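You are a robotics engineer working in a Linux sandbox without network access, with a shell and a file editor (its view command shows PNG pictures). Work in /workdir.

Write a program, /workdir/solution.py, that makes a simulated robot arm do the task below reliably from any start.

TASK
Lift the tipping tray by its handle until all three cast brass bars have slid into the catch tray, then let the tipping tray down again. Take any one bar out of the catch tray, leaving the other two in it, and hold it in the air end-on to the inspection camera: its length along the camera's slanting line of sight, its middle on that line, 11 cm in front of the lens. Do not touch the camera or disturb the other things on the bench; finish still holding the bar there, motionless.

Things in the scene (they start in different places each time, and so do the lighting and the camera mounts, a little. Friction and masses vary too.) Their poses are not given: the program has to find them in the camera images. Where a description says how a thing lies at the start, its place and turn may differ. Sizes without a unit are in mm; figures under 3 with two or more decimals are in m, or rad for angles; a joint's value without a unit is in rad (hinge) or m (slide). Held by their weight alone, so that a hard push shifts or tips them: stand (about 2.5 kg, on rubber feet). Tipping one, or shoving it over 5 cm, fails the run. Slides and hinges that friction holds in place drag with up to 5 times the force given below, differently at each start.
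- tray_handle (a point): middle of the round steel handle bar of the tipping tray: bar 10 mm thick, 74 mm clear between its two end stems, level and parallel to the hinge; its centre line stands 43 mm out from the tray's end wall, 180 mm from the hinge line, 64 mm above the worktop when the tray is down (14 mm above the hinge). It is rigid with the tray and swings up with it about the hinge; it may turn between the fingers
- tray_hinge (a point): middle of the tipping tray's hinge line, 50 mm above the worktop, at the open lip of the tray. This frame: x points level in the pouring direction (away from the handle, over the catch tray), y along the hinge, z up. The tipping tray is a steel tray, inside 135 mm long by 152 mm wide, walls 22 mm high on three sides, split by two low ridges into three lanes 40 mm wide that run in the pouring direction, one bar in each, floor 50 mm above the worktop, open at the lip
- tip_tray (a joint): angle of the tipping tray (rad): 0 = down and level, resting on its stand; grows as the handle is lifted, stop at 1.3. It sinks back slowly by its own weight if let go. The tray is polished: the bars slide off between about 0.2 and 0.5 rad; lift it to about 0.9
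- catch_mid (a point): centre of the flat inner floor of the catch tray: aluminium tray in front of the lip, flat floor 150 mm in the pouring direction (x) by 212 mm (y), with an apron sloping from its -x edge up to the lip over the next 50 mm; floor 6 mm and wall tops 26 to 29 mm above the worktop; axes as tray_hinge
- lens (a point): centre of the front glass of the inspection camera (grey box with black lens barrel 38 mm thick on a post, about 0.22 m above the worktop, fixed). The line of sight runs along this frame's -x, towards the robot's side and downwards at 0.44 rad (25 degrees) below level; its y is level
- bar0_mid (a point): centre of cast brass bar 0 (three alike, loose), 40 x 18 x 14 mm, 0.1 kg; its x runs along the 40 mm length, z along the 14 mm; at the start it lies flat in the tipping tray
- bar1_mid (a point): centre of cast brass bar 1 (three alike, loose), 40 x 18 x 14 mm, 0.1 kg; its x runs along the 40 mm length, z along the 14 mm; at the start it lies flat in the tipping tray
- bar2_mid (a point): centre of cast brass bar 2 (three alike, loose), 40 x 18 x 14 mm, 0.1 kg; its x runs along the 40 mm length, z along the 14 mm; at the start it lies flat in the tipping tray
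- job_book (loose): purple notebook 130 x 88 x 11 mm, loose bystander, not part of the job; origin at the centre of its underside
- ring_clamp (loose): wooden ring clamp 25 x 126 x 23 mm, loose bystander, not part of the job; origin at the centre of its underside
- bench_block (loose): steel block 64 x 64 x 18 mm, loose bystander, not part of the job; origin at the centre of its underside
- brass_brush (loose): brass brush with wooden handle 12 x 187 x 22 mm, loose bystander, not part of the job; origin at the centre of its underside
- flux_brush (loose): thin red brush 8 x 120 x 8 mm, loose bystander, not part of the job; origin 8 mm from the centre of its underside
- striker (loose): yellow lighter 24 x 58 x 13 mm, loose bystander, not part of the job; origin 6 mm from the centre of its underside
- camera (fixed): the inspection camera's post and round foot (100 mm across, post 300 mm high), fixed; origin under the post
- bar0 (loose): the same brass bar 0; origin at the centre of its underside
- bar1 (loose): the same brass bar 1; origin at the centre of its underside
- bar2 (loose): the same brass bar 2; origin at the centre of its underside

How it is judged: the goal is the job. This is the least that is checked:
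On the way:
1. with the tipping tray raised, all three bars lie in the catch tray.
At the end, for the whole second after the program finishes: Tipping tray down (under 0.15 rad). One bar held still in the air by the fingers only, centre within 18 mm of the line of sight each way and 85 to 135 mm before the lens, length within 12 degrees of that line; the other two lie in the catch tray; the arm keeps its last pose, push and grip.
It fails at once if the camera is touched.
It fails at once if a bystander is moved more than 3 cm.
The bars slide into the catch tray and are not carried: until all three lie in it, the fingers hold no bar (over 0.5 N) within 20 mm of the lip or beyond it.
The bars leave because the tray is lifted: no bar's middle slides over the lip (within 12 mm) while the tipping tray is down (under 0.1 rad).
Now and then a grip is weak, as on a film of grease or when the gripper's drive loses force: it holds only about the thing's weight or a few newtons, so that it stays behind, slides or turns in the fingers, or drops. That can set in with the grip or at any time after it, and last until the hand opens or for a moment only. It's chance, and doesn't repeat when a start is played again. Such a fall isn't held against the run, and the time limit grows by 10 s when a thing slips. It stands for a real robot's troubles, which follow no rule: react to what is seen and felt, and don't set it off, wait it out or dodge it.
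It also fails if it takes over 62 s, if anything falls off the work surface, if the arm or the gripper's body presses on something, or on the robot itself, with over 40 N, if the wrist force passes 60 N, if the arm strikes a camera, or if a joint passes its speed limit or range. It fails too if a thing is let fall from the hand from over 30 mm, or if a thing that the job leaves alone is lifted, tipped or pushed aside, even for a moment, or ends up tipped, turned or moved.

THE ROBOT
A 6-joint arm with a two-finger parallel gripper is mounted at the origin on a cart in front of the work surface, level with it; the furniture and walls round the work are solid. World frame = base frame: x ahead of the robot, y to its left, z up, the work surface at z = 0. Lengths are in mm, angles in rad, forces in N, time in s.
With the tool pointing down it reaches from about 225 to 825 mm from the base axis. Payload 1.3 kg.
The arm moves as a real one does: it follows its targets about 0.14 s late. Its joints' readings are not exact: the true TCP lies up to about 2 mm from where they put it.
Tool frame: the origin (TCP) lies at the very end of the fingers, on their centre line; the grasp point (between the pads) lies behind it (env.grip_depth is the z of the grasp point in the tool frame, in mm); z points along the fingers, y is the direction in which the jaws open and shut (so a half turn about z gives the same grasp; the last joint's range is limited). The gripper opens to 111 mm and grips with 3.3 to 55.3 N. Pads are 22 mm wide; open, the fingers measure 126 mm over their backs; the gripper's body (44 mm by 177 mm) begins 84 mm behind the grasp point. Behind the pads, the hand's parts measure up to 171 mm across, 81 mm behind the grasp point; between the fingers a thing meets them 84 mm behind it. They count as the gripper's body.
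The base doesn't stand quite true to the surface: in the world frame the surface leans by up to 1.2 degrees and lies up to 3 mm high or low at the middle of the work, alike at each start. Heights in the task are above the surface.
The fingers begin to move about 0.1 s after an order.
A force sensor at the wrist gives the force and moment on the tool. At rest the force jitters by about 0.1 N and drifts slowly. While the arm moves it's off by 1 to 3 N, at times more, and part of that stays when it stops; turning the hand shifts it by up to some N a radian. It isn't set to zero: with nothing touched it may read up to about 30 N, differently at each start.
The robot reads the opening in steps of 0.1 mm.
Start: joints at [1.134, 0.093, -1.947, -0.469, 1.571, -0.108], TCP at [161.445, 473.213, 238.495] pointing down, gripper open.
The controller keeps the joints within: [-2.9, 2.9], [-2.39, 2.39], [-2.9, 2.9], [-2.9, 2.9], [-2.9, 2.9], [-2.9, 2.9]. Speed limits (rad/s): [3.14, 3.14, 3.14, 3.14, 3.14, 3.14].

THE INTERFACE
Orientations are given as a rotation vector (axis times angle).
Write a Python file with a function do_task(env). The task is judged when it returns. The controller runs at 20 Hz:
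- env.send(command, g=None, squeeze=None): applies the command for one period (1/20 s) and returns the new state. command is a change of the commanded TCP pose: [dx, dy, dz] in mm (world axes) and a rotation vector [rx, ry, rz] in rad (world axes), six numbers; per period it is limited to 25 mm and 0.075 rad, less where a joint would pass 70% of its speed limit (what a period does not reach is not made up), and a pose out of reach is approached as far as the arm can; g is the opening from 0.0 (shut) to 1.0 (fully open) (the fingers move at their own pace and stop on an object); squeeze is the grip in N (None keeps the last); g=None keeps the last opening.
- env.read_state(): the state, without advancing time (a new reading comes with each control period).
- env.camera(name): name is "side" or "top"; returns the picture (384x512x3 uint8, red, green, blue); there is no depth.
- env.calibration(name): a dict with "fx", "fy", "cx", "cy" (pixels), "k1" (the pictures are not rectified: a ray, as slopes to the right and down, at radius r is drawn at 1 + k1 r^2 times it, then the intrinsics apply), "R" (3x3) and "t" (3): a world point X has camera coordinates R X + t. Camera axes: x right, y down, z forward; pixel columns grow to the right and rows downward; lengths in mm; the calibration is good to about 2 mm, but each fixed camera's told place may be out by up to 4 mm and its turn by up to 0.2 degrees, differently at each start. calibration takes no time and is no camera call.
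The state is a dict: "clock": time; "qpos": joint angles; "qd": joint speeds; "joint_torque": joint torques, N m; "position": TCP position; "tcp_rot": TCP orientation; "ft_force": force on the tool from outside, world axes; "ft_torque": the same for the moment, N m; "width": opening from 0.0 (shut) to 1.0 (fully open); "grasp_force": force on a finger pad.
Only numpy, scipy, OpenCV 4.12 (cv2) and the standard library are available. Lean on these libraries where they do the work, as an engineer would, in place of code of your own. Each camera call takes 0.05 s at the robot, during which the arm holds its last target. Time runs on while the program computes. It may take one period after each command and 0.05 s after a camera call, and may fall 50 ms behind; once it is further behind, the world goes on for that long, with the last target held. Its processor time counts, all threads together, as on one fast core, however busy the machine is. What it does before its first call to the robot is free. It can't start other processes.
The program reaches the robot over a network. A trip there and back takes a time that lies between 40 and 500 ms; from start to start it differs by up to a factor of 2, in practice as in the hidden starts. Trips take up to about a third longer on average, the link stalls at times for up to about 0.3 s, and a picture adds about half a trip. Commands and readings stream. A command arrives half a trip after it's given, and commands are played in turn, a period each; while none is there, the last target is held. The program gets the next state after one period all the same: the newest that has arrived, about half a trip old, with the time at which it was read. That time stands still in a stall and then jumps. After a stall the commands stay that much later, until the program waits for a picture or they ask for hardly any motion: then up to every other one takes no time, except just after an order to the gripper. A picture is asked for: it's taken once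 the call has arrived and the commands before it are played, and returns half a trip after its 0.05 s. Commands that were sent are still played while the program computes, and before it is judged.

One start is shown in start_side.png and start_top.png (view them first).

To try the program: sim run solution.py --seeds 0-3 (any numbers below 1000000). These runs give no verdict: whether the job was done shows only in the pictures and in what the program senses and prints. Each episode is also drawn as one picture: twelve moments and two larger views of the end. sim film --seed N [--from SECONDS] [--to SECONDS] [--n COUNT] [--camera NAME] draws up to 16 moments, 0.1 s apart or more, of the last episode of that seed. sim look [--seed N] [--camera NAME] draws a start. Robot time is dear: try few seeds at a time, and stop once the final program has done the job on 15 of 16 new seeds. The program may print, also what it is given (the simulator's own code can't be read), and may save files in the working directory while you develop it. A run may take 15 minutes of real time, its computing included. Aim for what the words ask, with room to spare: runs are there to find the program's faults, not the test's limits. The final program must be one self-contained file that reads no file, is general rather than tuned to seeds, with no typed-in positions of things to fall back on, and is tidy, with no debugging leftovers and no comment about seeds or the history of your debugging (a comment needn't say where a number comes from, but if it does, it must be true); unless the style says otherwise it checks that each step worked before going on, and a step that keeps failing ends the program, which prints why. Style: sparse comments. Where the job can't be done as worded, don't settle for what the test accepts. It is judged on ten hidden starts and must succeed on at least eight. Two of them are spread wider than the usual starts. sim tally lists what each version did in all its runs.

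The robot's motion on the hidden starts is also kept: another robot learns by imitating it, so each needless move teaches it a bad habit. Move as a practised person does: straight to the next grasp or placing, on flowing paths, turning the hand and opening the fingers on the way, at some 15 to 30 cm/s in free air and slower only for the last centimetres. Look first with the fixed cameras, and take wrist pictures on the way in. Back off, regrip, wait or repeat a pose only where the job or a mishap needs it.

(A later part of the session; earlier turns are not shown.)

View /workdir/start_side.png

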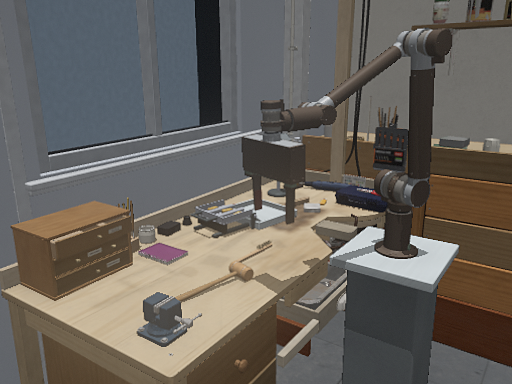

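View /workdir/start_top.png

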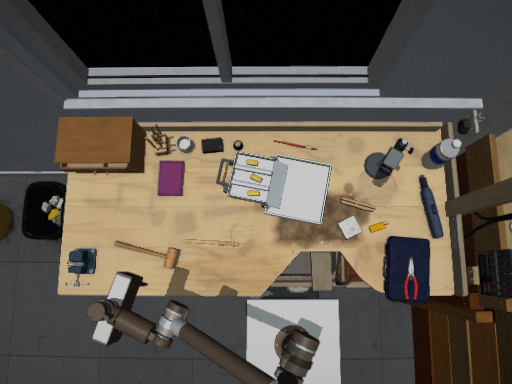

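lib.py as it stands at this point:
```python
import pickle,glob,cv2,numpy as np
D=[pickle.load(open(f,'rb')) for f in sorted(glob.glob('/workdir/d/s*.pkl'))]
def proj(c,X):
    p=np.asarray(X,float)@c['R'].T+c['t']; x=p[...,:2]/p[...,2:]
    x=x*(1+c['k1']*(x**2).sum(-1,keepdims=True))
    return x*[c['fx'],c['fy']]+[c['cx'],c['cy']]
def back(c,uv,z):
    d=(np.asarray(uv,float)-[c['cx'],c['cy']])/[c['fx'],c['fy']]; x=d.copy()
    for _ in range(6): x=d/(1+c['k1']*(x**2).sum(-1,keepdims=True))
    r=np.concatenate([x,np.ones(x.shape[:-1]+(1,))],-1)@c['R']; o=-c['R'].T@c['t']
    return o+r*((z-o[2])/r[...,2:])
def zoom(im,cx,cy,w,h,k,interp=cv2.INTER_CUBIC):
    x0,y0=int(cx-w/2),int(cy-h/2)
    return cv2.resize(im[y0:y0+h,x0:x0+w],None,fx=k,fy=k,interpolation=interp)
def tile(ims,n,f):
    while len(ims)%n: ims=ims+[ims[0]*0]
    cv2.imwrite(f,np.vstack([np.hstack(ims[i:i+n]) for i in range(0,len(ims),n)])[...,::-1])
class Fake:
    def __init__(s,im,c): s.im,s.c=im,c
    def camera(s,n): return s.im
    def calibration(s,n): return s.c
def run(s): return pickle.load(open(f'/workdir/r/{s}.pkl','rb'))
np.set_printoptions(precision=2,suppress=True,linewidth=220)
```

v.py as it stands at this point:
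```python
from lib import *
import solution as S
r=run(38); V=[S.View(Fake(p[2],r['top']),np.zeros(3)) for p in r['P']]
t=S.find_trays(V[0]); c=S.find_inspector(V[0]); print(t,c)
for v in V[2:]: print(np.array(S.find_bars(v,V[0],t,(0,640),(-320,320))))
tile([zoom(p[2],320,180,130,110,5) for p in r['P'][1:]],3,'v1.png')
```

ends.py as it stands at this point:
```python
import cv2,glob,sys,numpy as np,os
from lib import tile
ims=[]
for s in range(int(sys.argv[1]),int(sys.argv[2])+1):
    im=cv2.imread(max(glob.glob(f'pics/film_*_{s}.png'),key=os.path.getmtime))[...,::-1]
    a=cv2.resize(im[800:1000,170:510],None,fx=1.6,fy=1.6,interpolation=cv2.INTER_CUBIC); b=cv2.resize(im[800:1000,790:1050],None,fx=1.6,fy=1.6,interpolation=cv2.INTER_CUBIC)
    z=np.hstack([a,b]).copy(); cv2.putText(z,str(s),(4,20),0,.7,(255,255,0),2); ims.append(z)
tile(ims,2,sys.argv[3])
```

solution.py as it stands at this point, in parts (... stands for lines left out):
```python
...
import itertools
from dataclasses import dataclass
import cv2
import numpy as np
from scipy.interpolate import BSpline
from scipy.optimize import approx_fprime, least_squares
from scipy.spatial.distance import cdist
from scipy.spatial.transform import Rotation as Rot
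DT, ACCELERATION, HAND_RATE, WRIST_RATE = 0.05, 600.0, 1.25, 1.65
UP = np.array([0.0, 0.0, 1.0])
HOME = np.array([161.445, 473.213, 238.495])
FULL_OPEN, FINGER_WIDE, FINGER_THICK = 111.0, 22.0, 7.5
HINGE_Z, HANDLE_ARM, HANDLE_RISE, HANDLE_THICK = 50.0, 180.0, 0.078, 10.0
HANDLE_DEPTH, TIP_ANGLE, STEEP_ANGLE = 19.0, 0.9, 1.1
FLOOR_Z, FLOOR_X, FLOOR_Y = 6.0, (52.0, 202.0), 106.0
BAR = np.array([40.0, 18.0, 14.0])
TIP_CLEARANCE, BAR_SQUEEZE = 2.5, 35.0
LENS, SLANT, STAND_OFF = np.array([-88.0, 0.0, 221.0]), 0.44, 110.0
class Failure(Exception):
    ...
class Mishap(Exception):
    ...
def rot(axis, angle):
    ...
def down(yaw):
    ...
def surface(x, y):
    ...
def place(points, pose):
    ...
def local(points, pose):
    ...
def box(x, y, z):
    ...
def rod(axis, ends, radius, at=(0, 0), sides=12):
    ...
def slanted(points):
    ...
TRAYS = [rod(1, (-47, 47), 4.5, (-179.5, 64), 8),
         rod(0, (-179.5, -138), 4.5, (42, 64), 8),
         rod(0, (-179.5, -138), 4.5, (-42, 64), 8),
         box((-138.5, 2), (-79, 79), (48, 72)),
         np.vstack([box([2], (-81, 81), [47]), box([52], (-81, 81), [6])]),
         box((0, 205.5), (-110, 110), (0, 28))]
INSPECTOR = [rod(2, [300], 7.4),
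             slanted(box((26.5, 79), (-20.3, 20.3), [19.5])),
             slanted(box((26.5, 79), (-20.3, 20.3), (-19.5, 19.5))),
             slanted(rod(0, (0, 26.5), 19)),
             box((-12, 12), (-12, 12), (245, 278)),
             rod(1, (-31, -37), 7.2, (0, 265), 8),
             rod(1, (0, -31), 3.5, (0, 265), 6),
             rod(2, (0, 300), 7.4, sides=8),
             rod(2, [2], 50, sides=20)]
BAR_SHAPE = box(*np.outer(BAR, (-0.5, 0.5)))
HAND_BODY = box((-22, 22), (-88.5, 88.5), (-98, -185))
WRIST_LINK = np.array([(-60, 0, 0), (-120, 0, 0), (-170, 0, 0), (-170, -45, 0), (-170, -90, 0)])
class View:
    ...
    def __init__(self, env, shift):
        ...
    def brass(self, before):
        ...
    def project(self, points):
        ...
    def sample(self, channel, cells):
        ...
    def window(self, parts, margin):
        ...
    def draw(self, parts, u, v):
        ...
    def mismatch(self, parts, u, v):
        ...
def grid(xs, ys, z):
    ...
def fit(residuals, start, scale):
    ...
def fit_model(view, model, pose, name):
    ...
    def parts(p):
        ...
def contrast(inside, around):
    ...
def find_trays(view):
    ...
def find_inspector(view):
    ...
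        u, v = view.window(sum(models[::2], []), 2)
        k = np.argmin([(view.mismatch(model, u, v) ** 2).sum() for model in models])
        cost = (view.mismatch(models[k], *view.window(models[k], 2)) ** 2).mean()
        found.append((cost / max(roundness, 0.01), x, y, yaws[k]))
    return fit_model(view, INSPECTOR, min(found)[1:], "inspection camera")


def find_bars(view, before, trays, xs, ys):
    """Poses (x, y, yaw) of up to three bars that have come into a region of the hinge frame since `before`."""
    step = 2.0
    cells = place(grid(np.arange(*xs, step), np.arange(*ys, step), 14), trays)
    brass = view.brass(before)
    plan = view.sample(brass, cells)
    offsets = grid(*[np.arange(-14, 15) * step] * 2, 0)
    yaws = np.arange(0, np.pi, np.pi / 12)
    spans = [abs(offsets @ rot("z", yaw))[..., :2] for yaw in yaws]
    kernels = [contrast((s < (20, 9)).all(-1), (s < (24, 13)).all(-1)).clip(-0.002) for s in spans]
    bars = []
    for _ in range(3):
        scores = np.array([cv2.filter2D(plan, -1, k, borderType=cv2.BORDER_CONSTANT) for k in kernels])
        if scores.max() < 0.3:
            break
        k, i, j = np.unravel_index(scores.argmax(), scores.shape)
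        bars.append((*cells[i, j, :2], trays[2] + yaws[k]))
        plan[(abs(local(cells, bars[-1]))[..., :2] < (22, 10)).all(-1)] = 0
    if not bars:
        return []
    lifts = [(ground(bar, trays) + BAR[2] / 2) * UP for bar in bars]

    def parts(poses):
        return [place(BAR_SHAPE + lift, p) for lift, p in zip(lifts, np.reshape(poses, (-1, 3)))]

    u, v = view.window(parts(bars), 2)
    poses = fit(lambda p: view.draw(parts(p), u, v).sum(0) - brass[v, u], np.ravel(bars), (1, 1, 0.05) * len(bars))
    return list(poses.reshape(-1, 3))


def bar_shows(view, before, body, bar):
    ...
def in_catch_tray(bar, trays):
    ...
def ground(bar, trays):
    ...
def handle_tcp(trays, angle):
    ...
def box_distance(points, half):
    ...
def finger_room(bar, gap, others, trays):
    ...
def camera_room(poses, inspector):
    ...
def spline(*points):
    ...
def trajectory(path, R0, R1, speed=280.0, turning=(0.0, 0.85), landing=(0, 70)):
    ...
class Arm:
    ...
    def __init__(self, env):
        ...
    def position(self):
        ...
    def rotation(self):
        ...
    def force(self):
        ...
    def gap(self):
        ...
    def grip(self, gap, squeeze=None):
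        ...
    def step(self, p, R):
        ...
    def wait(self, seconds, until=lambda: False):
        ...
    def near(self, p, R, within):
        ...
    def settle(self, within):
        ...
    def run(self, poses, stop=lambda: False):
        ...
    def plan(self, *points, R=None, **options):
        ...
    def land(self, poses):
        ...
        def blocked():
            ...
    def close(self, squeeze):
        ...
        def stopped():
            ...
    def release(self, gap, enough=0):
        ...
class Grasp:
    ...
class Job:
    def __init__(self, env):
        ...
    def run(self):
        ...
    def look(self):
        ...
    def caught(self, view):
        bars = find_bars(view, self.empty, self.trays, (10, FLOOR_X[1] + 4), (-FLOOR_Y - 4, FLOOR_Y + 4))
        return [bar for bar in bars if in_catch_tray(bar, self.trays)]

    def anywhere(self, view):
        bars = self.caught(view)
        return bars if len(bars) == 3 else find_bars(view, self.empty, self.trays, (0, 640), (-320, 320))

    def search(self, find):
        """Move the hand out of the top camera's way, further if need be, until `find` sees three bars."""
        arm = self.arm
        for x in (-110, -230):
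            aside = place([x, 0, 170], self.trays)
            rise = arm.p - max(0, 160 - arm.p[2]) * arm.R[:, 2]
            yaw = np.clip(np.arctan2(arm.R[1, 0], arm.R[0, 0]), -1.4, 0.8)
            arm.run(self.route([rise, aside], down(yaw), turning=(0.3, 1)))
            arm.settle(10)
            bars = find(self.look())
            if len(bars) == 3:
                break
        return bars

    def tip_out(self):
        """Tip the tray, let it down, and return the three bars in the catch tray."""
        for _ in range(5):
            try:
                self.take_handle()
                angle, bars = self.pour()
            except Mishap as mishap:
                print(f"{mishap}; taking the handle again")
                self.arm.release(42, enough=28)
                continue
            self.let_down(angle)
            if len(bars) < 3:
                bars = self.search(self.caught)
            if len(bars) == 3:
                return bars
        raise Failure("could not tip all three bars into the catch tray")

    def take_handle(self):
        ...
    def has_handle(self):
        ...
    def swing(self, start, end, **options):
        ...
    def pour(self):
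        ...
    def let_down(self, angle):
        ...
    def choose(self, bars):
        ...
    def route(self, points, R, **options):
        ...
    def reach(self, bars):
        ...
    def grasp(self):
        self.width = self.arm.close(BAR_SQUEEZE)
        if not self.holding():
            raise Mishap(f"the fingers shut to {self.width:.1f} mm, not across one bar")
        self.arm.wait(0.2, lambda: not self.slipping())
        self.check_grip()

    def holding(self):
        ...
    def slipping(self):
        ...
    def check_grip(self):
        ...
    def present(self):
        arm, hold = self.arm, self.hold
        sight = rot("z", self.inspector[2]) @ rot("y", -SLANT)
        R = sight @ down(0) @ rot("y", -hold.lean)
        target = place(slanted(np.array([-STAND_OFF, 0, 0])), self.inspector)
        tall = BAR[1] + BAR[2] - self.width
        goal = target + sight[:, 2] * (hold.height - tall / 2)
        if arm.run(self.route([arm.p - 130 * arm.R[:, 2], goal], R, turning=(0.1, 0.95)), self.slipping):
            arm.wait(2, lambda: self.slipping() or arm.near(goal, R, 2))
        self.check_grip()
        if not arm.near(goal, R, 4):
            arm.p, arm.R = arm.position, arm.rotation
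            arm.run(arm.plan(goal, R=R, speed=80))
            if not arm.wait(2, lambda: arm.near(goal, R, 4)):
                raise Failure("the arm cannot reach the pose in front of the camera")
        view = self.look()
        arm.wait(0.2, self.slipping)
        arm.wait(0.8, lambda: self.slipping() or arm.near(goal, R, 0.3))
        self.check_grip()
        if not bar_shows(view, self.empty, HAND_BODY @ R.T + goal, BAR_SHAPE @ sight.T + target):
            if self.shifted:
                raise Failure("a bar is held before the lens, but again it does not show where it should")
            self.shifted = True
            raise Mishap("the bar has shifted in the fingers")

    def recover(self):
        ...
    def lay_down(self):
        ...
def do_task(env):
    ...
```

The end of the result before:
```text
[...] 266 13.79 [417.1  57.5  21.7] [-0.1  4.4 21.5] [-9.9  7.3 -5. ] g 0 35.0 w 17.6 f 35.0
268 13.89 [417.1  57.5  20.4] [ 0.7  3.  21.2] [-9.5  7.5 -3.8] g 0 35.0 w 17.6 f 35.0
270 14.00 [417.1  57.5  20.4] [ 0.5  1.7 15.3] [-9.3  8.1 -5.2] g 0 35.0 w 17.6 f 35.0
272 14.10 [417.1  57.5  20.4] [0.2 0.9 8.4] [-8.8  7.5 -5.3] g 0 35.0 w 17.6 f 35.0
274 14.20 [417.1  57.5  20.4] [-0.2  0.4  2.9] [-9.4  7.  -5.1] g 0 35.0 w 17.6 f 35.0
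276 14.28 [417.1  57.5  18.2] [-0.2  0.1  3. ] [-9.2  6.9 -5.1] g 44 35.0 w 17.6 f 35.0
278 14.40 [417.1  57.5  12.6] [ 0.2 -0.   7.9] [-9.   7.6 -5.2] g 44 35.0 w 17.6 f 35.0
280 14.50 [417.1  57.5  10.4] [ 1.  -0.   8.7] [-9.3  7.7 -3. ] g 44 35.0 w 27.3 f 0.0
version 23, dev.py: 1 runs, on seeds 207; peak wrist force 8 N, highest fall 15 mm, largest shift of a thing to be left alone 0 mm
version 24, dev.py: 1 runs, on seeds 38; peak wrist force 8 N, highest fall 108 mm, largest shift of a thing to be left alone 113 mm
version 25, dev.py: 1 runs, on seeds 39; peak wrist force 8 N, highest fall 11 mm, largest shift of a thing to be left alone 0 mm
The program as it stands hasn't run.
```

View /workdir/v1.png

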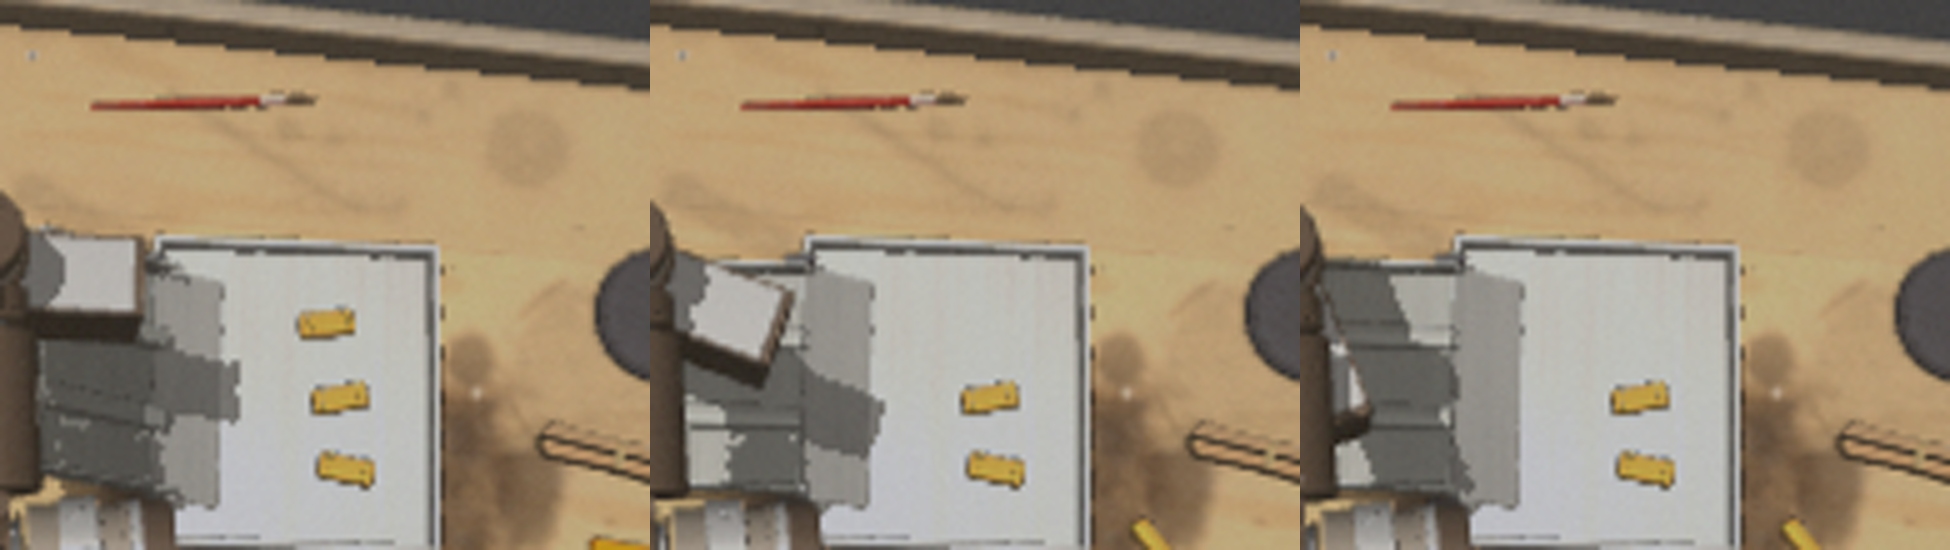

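```bash
cd /workdir; cat > v.py <<'E'
from lib import *
import solution as S, collections
for f in sorted(glob.glob('r/*.pkl'),key=lambda f:int(f[2:-4])):
    r=run(f[2:-4]); w=[]
    for c,g,q,s in r['L']:
        if g==0 and q in(30,35) and s['grasp_force']>28: w.append(round(s['width']*111,1))
    V=[S.View(Fake(p[2],r['top']),np.zeros(3)) for p in r['P'] if p[0]=='top']
    m=cv2.medianBlur(V[0].warm,3)-V[0].wood
    t=S.find_trays(V[0])
    a=V[0].sample(m,S.grid(np.arange(370,520,2),np.arange(-450,-200,2),0)); b=V[1].sample(cv2.medianBlur(V[1].warm,3),S.place(S.grid(np.arange(60,200,2),np.arange(-100,100,2),14),t))-V[0].wood
    print(f,dict(collections.Counter(w)),'lighter %.2f bar %.2f'%(np.sort(a.ravel())[-60],b.max()))
E
python3 v.py
```

```text
r/0.pkl {17.7: 76} lighter 0.59 bar 0.30
r/1.pkl {17.7: 72} lighter 0.57 bar 0.28
r/2.pkl {17.7: 71} lighter 0.59 bar 0.30
r/3.pkl {17.7: 50} lighter 0.61 bar 0.31
r/4.pkl {17.7: 48} lighter 0.63 bar 0.31
r/5.pkl {17.7: 42} lighter 0.60 bar 0.28
r/6.pkl {17.7: 47} lighter 0.47 bar 0.24
r/7.pkl {17.7: 52} lighter 0.61 bar 0.28
r/8.pkl {17.7: 42} lighter 0.59 bar 0.30
r/9.pkl {17.6: 55} lighter 0.61 bar 0.30
r/10.pkl {17.7: 46} lighter 0.54 bar 0.27
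r/11.pkl {17.7: 41} lighter 0.60 bar 0.31
r/12.pkl {17.6: 48} lighter 0.62 bar 0.26
r/13.pkl {17.7: 54} lighter 0.50 bar 0.27
r/14.pkl {17.6: 45} lighter 0.60 bar 0.31
r/15.pkl {17.7: 54} lighter 0.48 bar 0.23
r/16.pkl {17.7: 45} lighter 0.60 bar 0.29
r/17.pkl {17.7: 30, 13.8: 44} lighter 0.46 bar 0.21
r/18.pkl {17.7: 75} lighter 0.60 bar 0.31
r/19.pkl {17.7: 56} lighter 0.61 bar 0.29
r/20.pkl {17.7: 43, 17.6: 1, 17.5: 60} lighter 0.39 bar 0.26
r/21.pkl {17.7: 52} lighter 0.61 bar 0.28
r/22.pkl {17.7: 47} lighter 0.60 bar 0.29
r/23.pkl {17.7: 52} lighter 0.57 bar 0.29
r/24.pkl {17.7: 41} lighter 0.61 bar 0.31
r/25.pkl {17.7: 51} lighter 0.46 bar 0.26
r/26.pkl {17.7: 44} lighter 0.53 bar 0.29
r/27.pkl {17.7: 48} lighter 0.60 bar 0.32
r/28.pkl {17.7: 59} lighter 0.63 bar 0.33
r/29.pkl {17.7: 38} lighter 0.60 bar 0.32
r/30.pkl {17.7: 38} lighter 0.62 bar 0.30
r/31.pkl {17.7: 61} lighter 0.04 bar 0.28
r/32.pkl {17.7: 51} lighter 0.64 bar 0.32
r/33.pkl {17.7: 50} lighter 0.64 bar 0.34
r/34.pkl {17.7: 51} lighter 0.43 bar 0.21
r/35.pkl {17.7: 50} lighter 0.46 bar 0.23
r/36.pkl {17.7: 78} lighter 0.48 bar 0.24
r/38.pkl {17.7: 34, 24.2: 2} lighter 0.49 bar 0.26
r/39.pkl {17.7: 71, 17.6: 36} lighter 0.61 bar 0.28
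r/207.pkl {17.7: 128} lighter 0.60 bar 0.32
```

```bash
cd /workdir; python3 - <<'E'
s=open('solution.py').read()
def rep(a,b):
    global s
    assert s.count(a)==1,a
    s=s.replace(a,b)
rep('''def find_bars(view, before, trays, xs, ys):
    """Poses (x, y, yaw) of up to three bars that have come into a region of the hinge frame since `before`."""
''','''def find_bars(view, brass, trays, xs, ys):
    """Poses (x, y, yaw) of up to three bars in a region of the hinge frame."""
''')
rep("    brass = view.brass(before)\n    plan","    plan")
rep("find_bars(view, self.empty, self.trays, (10, FLOOR_X[1] + 4), (-FLOOR_Y - 4, FLOOR_Y + 4))","find_bars(view, view.brass(self.empty), self.trays, (10, FLOOR_X[1] + 4), (-FLOOR_Y - 4, FLOOR_Y + 4))")
rep('''        return bars if len(bars) == 3 else find_bars(view, self.empty, self.trays, (0, 640), (-320, 320))
''','''        if len(bars) == 3:
            return bars
        # A falling bar may have moved the lighter, which is a stronger yellow than brass.
        lighter = cv2.dilate(np.uint8(cv2.medianBlur(view.warm, 3) > view.wood + 0.38), np.ones((5, 5)))
        return find_bars(view, view.brass(self.empty) * (1 - lighter), self.trays, (0, 640), (-320, 320))
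''')
rep('''        self.arm.wait(0.2, lambda: not self.slipping())
        self.check_grip()
''','''        self.arm.wait(0.2, lambda: self.arm.state["grasp_force"] > 0.9 * BAR_SQUEEZE)
        self.check_grip()
        self.width = self.arm.gap
''')
rep('''        if not bar_shows(view, self.empty, HAND_BODY @ R.T + goal, BAR_SHAPE @ sight.T + target):
''','''        # A bar that has slid or turned leaves less of itself between the pads, so they shut a little further.
        sunk = arm.gap < self.width - 0.05
        if sunk or not bar_shows(view, self.empty, HAND_BODY @ R.T + goal, BAR_SHAPE @ sight.T + target):
''')
rep("but again it does not show where it should","but it seems to have shifted again")
open('solution.py','w').write(s)
E
awk 'length>120' solution.py; python3 - <<'E'
from lib import *
import solution as S
for k,i in((38,2),(17,2),(20,2)):
    r=run(k); V=[S.View(Fake(p[2],r['top']),np.zeros(3)) for p in r['P'] if p[0]=='top']
    j=S.Job.__new__(S.Job); j.empty=V[0]; j.trays=S.find_trays(V[0]); print(k,[np.array(j.anywhere(v)).round(0).tolist() for v in V[2:]])
E
sim run solution.py --seeds 300-307 | sed 's/(forces smoothed.*limit)//' | grep -v -e printed: -e drawn; python3 ends.py 300 307 v1.png
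```

View /workdir/v1.png

```text
38 [[[455.0, -121.0, -2.0], [505.0, -113.0, -1.0], [414.0, -237.0, 1.0]], [[455.0, -121.0, -2.0], [505.0, -113.0, -1.0], [414.0, -237.0, 1.0]]]
17 [[[494.0, -38.0, -2.0], [555.0, -30.0, -2.0], [378.0, -129.0, 1.0]], [[494.0, -38.0, -2.0], [556.0, -30.0, -2.0], [396.0, -313.0, -0.0]]]
20 [[[576.0, -150.0, 1.0], [464.0, -145.0, 1.0], [440.0, -356.0, -0.0]], [[576.0, -150.0, 1.0], [464.0, -145.0, 1.0], [422.0, -276.0, 1.0]], [[576.0, -150.0, 1.0], [463.0, -145.0, 1.0]]]
seed 300: ran (13.64 s, 0.17 s of it while the program computed)
  peaks : {'wrist_N': 8.41, 'joint_speed': 0.54}
    Holding a bar end-on to the inspection camera.
seed 301: ran (16.73 s, 0.17 s of it while the program computed)
  peaks : {'wrist_N': 7.65, 'joint_speed': 0.53}
    Holding a bar end-on to the inspection camera.
seed 302: ran (14.37 s, 0.18 s of it while the program computed)
  peaks : {'wrist_N': 8.31, 'joint_speed': 0.52}
    Holding a bar end-on to the inspection camera.
seed 303: ran (13.92 s, 0.17 s of it while the program computed)
  peaks : {'wrist_N': 8.52, 'joint_speed': 0.52}
    Holding a bar end-on to the inspection camera.
seed 304: ran (14.14 s, 0.17 s of it while the program computed)
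  peaks : {'wrist_N': 9.59, 'joint_speed': 0.49}
    Holding a bar end-on to the inspection camera.
seed 305: ran (14.8 s, 0.17 s of it while the program computed)
  peaks : {'wrist_N': 8.74, 'joint_speed': 0.51}
    Holding a bar end-on to the inspection camera.
seed 306: ran (13.4 s, 0.17 s of it while the program computed)
  peaks : {'wrist_N': 8.37, 'joint_speed': 0.31}
    Holding a bar end-on to the inspection camera.
seed 307: ran (13.95 s, 0.17 s of it while the program computed)
  peaks : {'wrist_N': 10.02, 'joint_speed': 0.57}
    Holding a bar end-on to the inspection camera.
8 run
```

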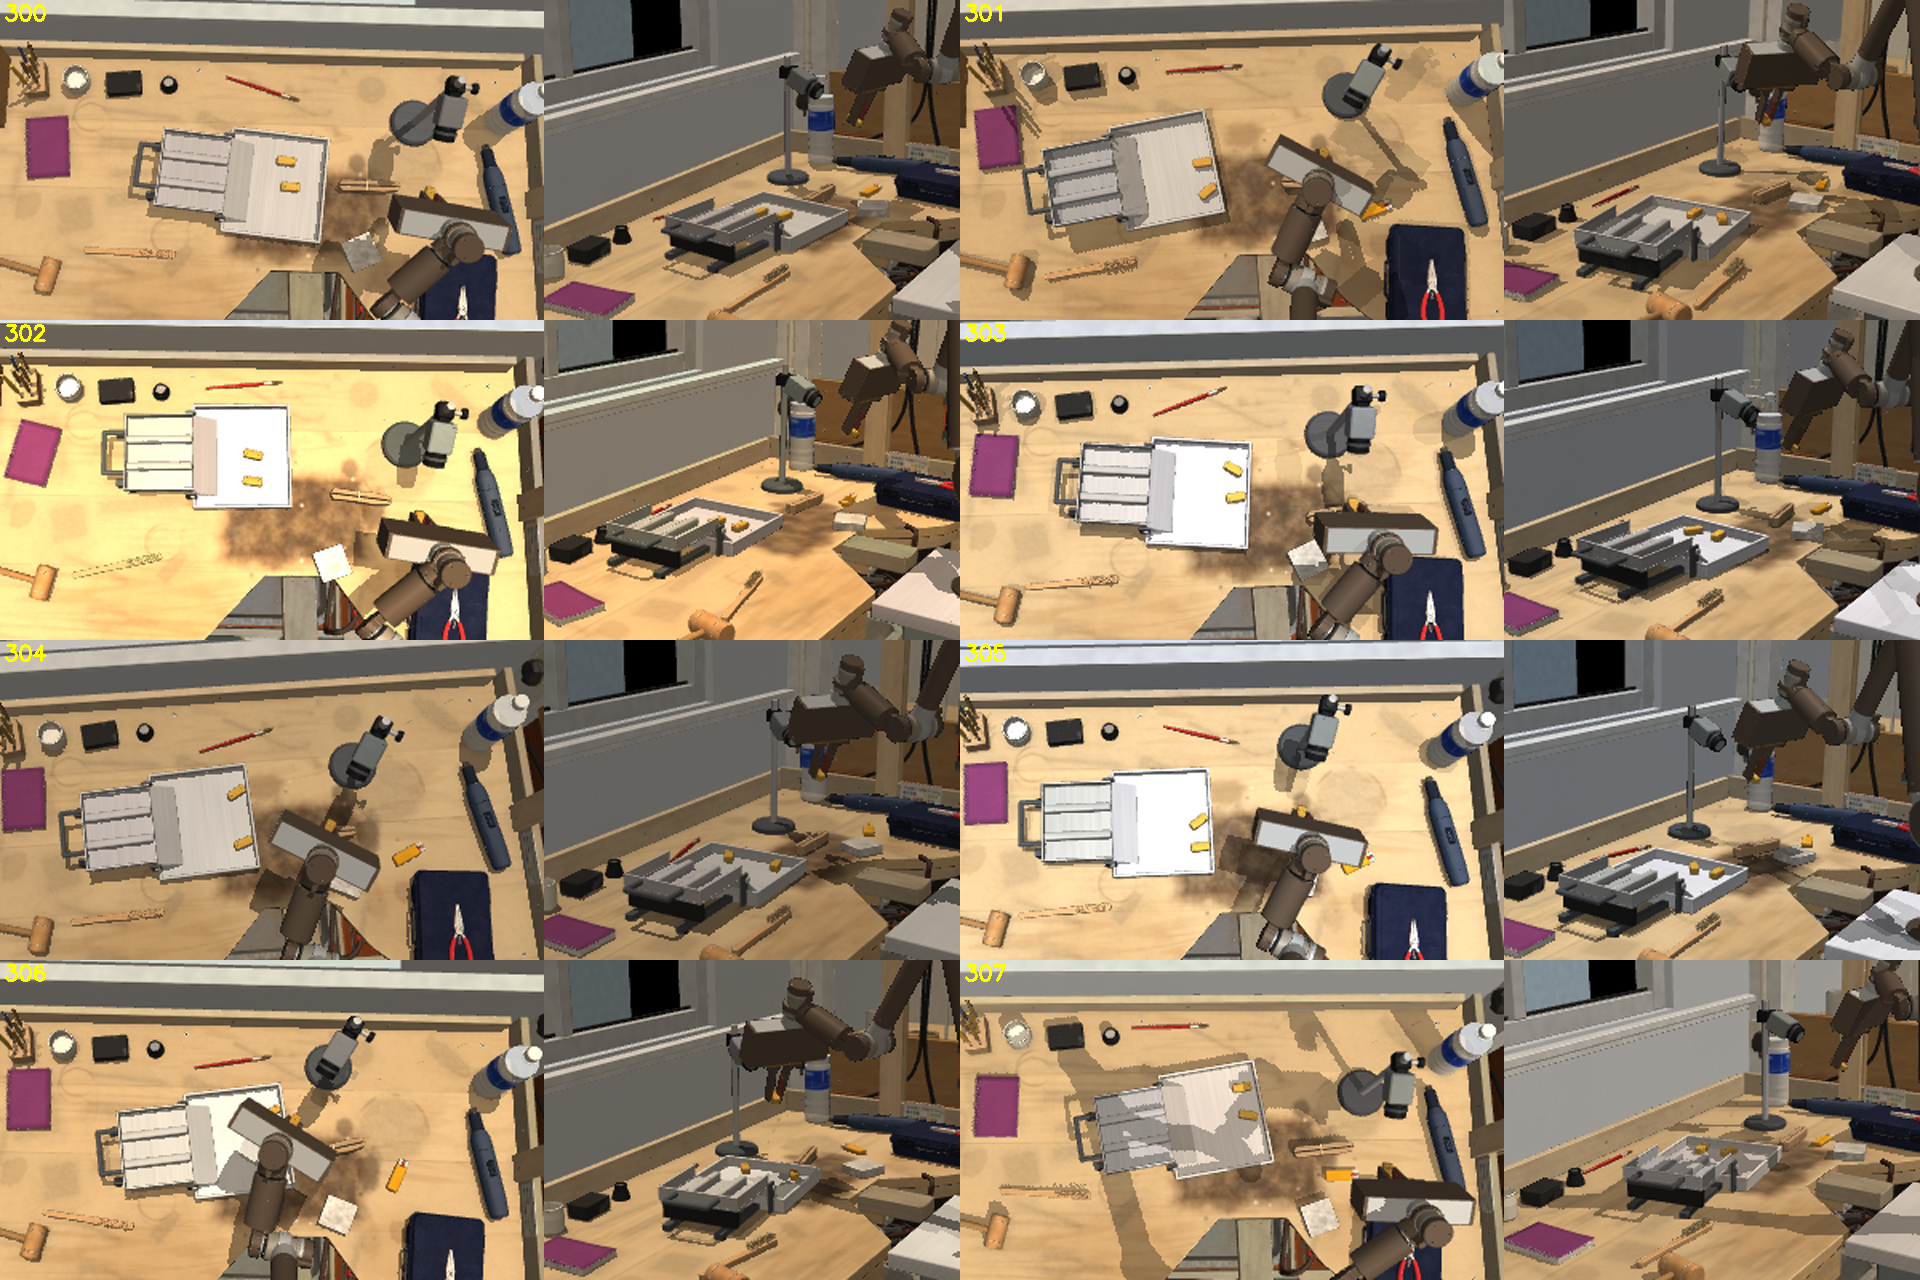

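```bash
cd /workdir; sim film --seed 301 --from 2 --to 15.5 --n 16 --camera top; sim run solution.py --seeds 308-315 | sed 's/(forces smoothed.*limit)//' | grep -v -e printed: -e drawn; python3 ends.py 308 315 v1.png; cp $(ls -t pics/part_*301.png | head -1) v2.png; sim tally | tail -5
```

View /workdir/v2.png

View /workdir/v1.png

```text
picture: /workdir/pics/part_1_301.png
seed 308: ran (14.27 s, 0.17 s of it while the program computed)
  peaks : {'wrist_N': 8.24, 'joint_speed': 0.57}
    Holding a bar end-on to the inspection camera.
seed 309: ran (18.28 s, 0.17 s of it while the program computed)
  peaks : {'wrist_N': 8.16, 'joint_speed': 0.51}
    the grip went weak; taking a bar again
    Holding a bar end-on to the inspection camera.
seed 310: ran (15.78 s, 0.17 s of it while the program computed)
  peaks : {'wrist_N': 8.88, 'joint_speed': 0.58}
    the grip went weak; taking a bar again
    Holding a bar end-on to the inspection camera.
seed 311: ran (14.16 s, 0.18 s of it while the program computed)
  peaks : {'wrist_N': 8.86, 'joint_speed': 0.5}
    Holding a bar end-on to the inspection camera.
seed 312: ran (14.99 s, 0.17 s of it while the program computed)
  peaks : {'wrist_N': 8.24, 'joint_speed': 0.56}
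    Holding a bar end-on to the inspection camera.
seed 313: ran (14.72 s, 0.17 s of it while the program computed)
  peaks : {'wrist_N': 11.29, 'joint_speed': 0.57}
    Holding a bar end-on to the inspection camera.
seed 314: ran (20.1 s, 0.17 s of it while the program computed)
  peaks : {'wrist_N': 7.49, 'joint_speed': 0.55}
    the grip went weak; taking a bar again
    Holding a bar end-on to the inspection camera.
seed 315: ran (13.83 s, 0.17 s of it while the program computed)
  peaks : {'wrist_N': 8.35, 'joint_speed': 0.54}
    Holding a bar end-on to the inspection camera.
8 run
version 22, solution.py: 8 runs, on seeds 200-207; peak wrist force 10 N, highest fall 20 mm, largest shift of a thing to be left alone 0 mm
version 23, dev.py: 1 runs, on seeds 207; peak wrist force 8 N, highest fall 15 mm, largest shift of a thing to be left alone 0 mm
version 24, dev.py: 1 runs, on seeds 38; peak wrist force 8 N, highest fall 108 mm, largest shift of a thing to be left alone 113 mm
version 25, dev.py: 1 runs, on seeds 39; peak wrist force 8 N, highest fall 11 mm, largest shift of a thing to be left alone 0 mm
version 26, solution.py as it stands: 16 runs, on seeds 300-315; peak wrist force 11 N, highest fall 22 mm, largest shift of a thing to be left alone 0 mm
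```

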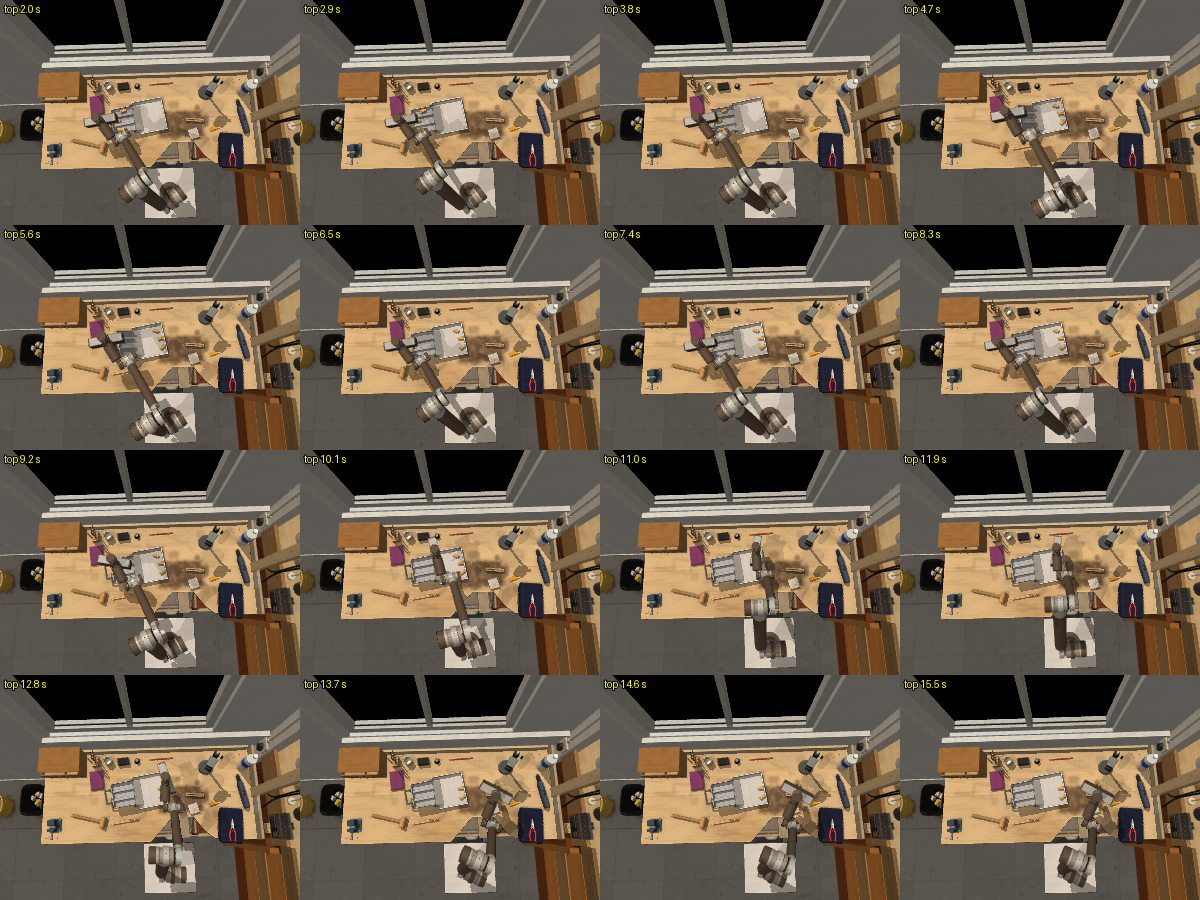

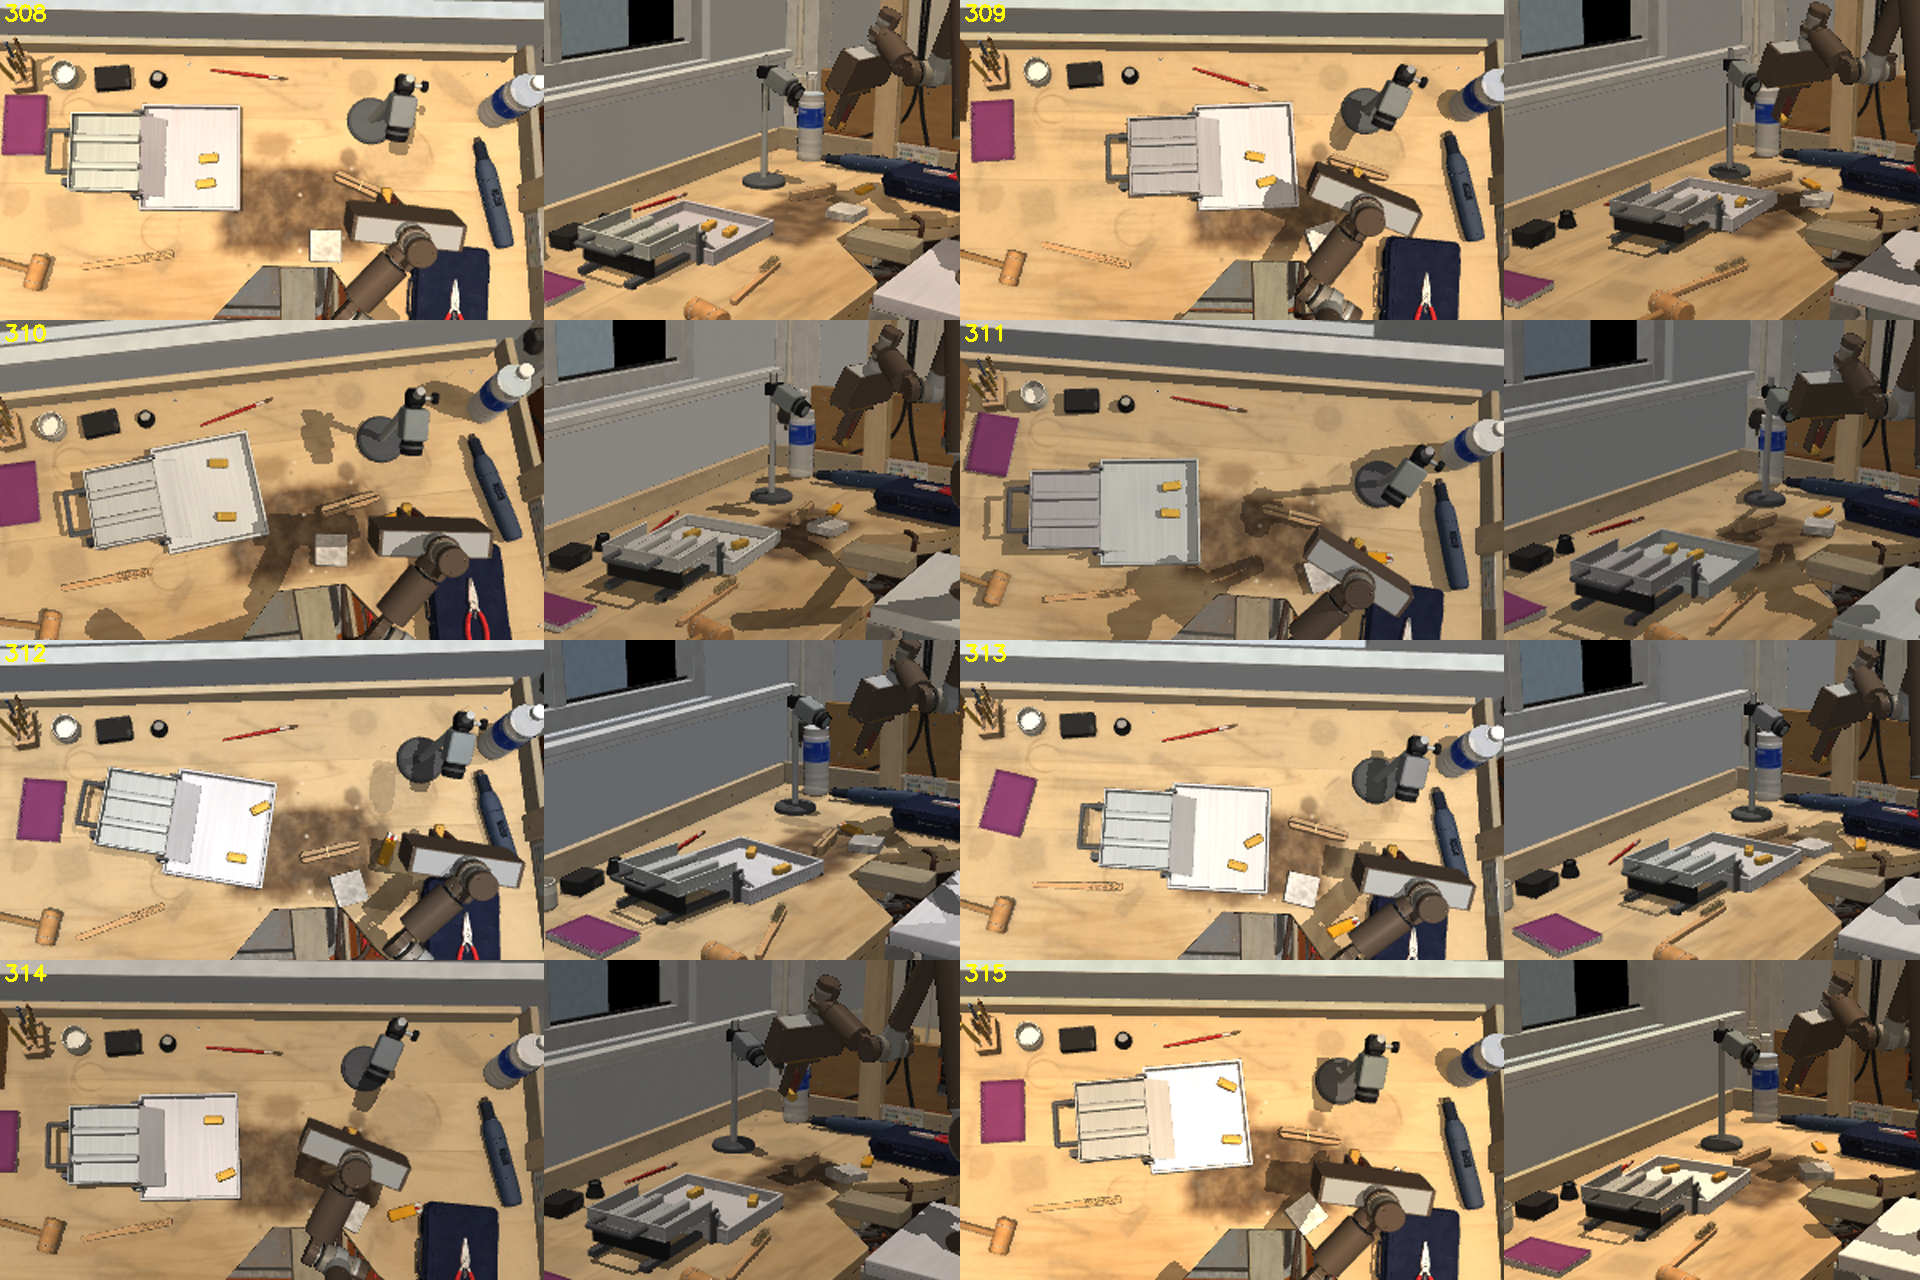

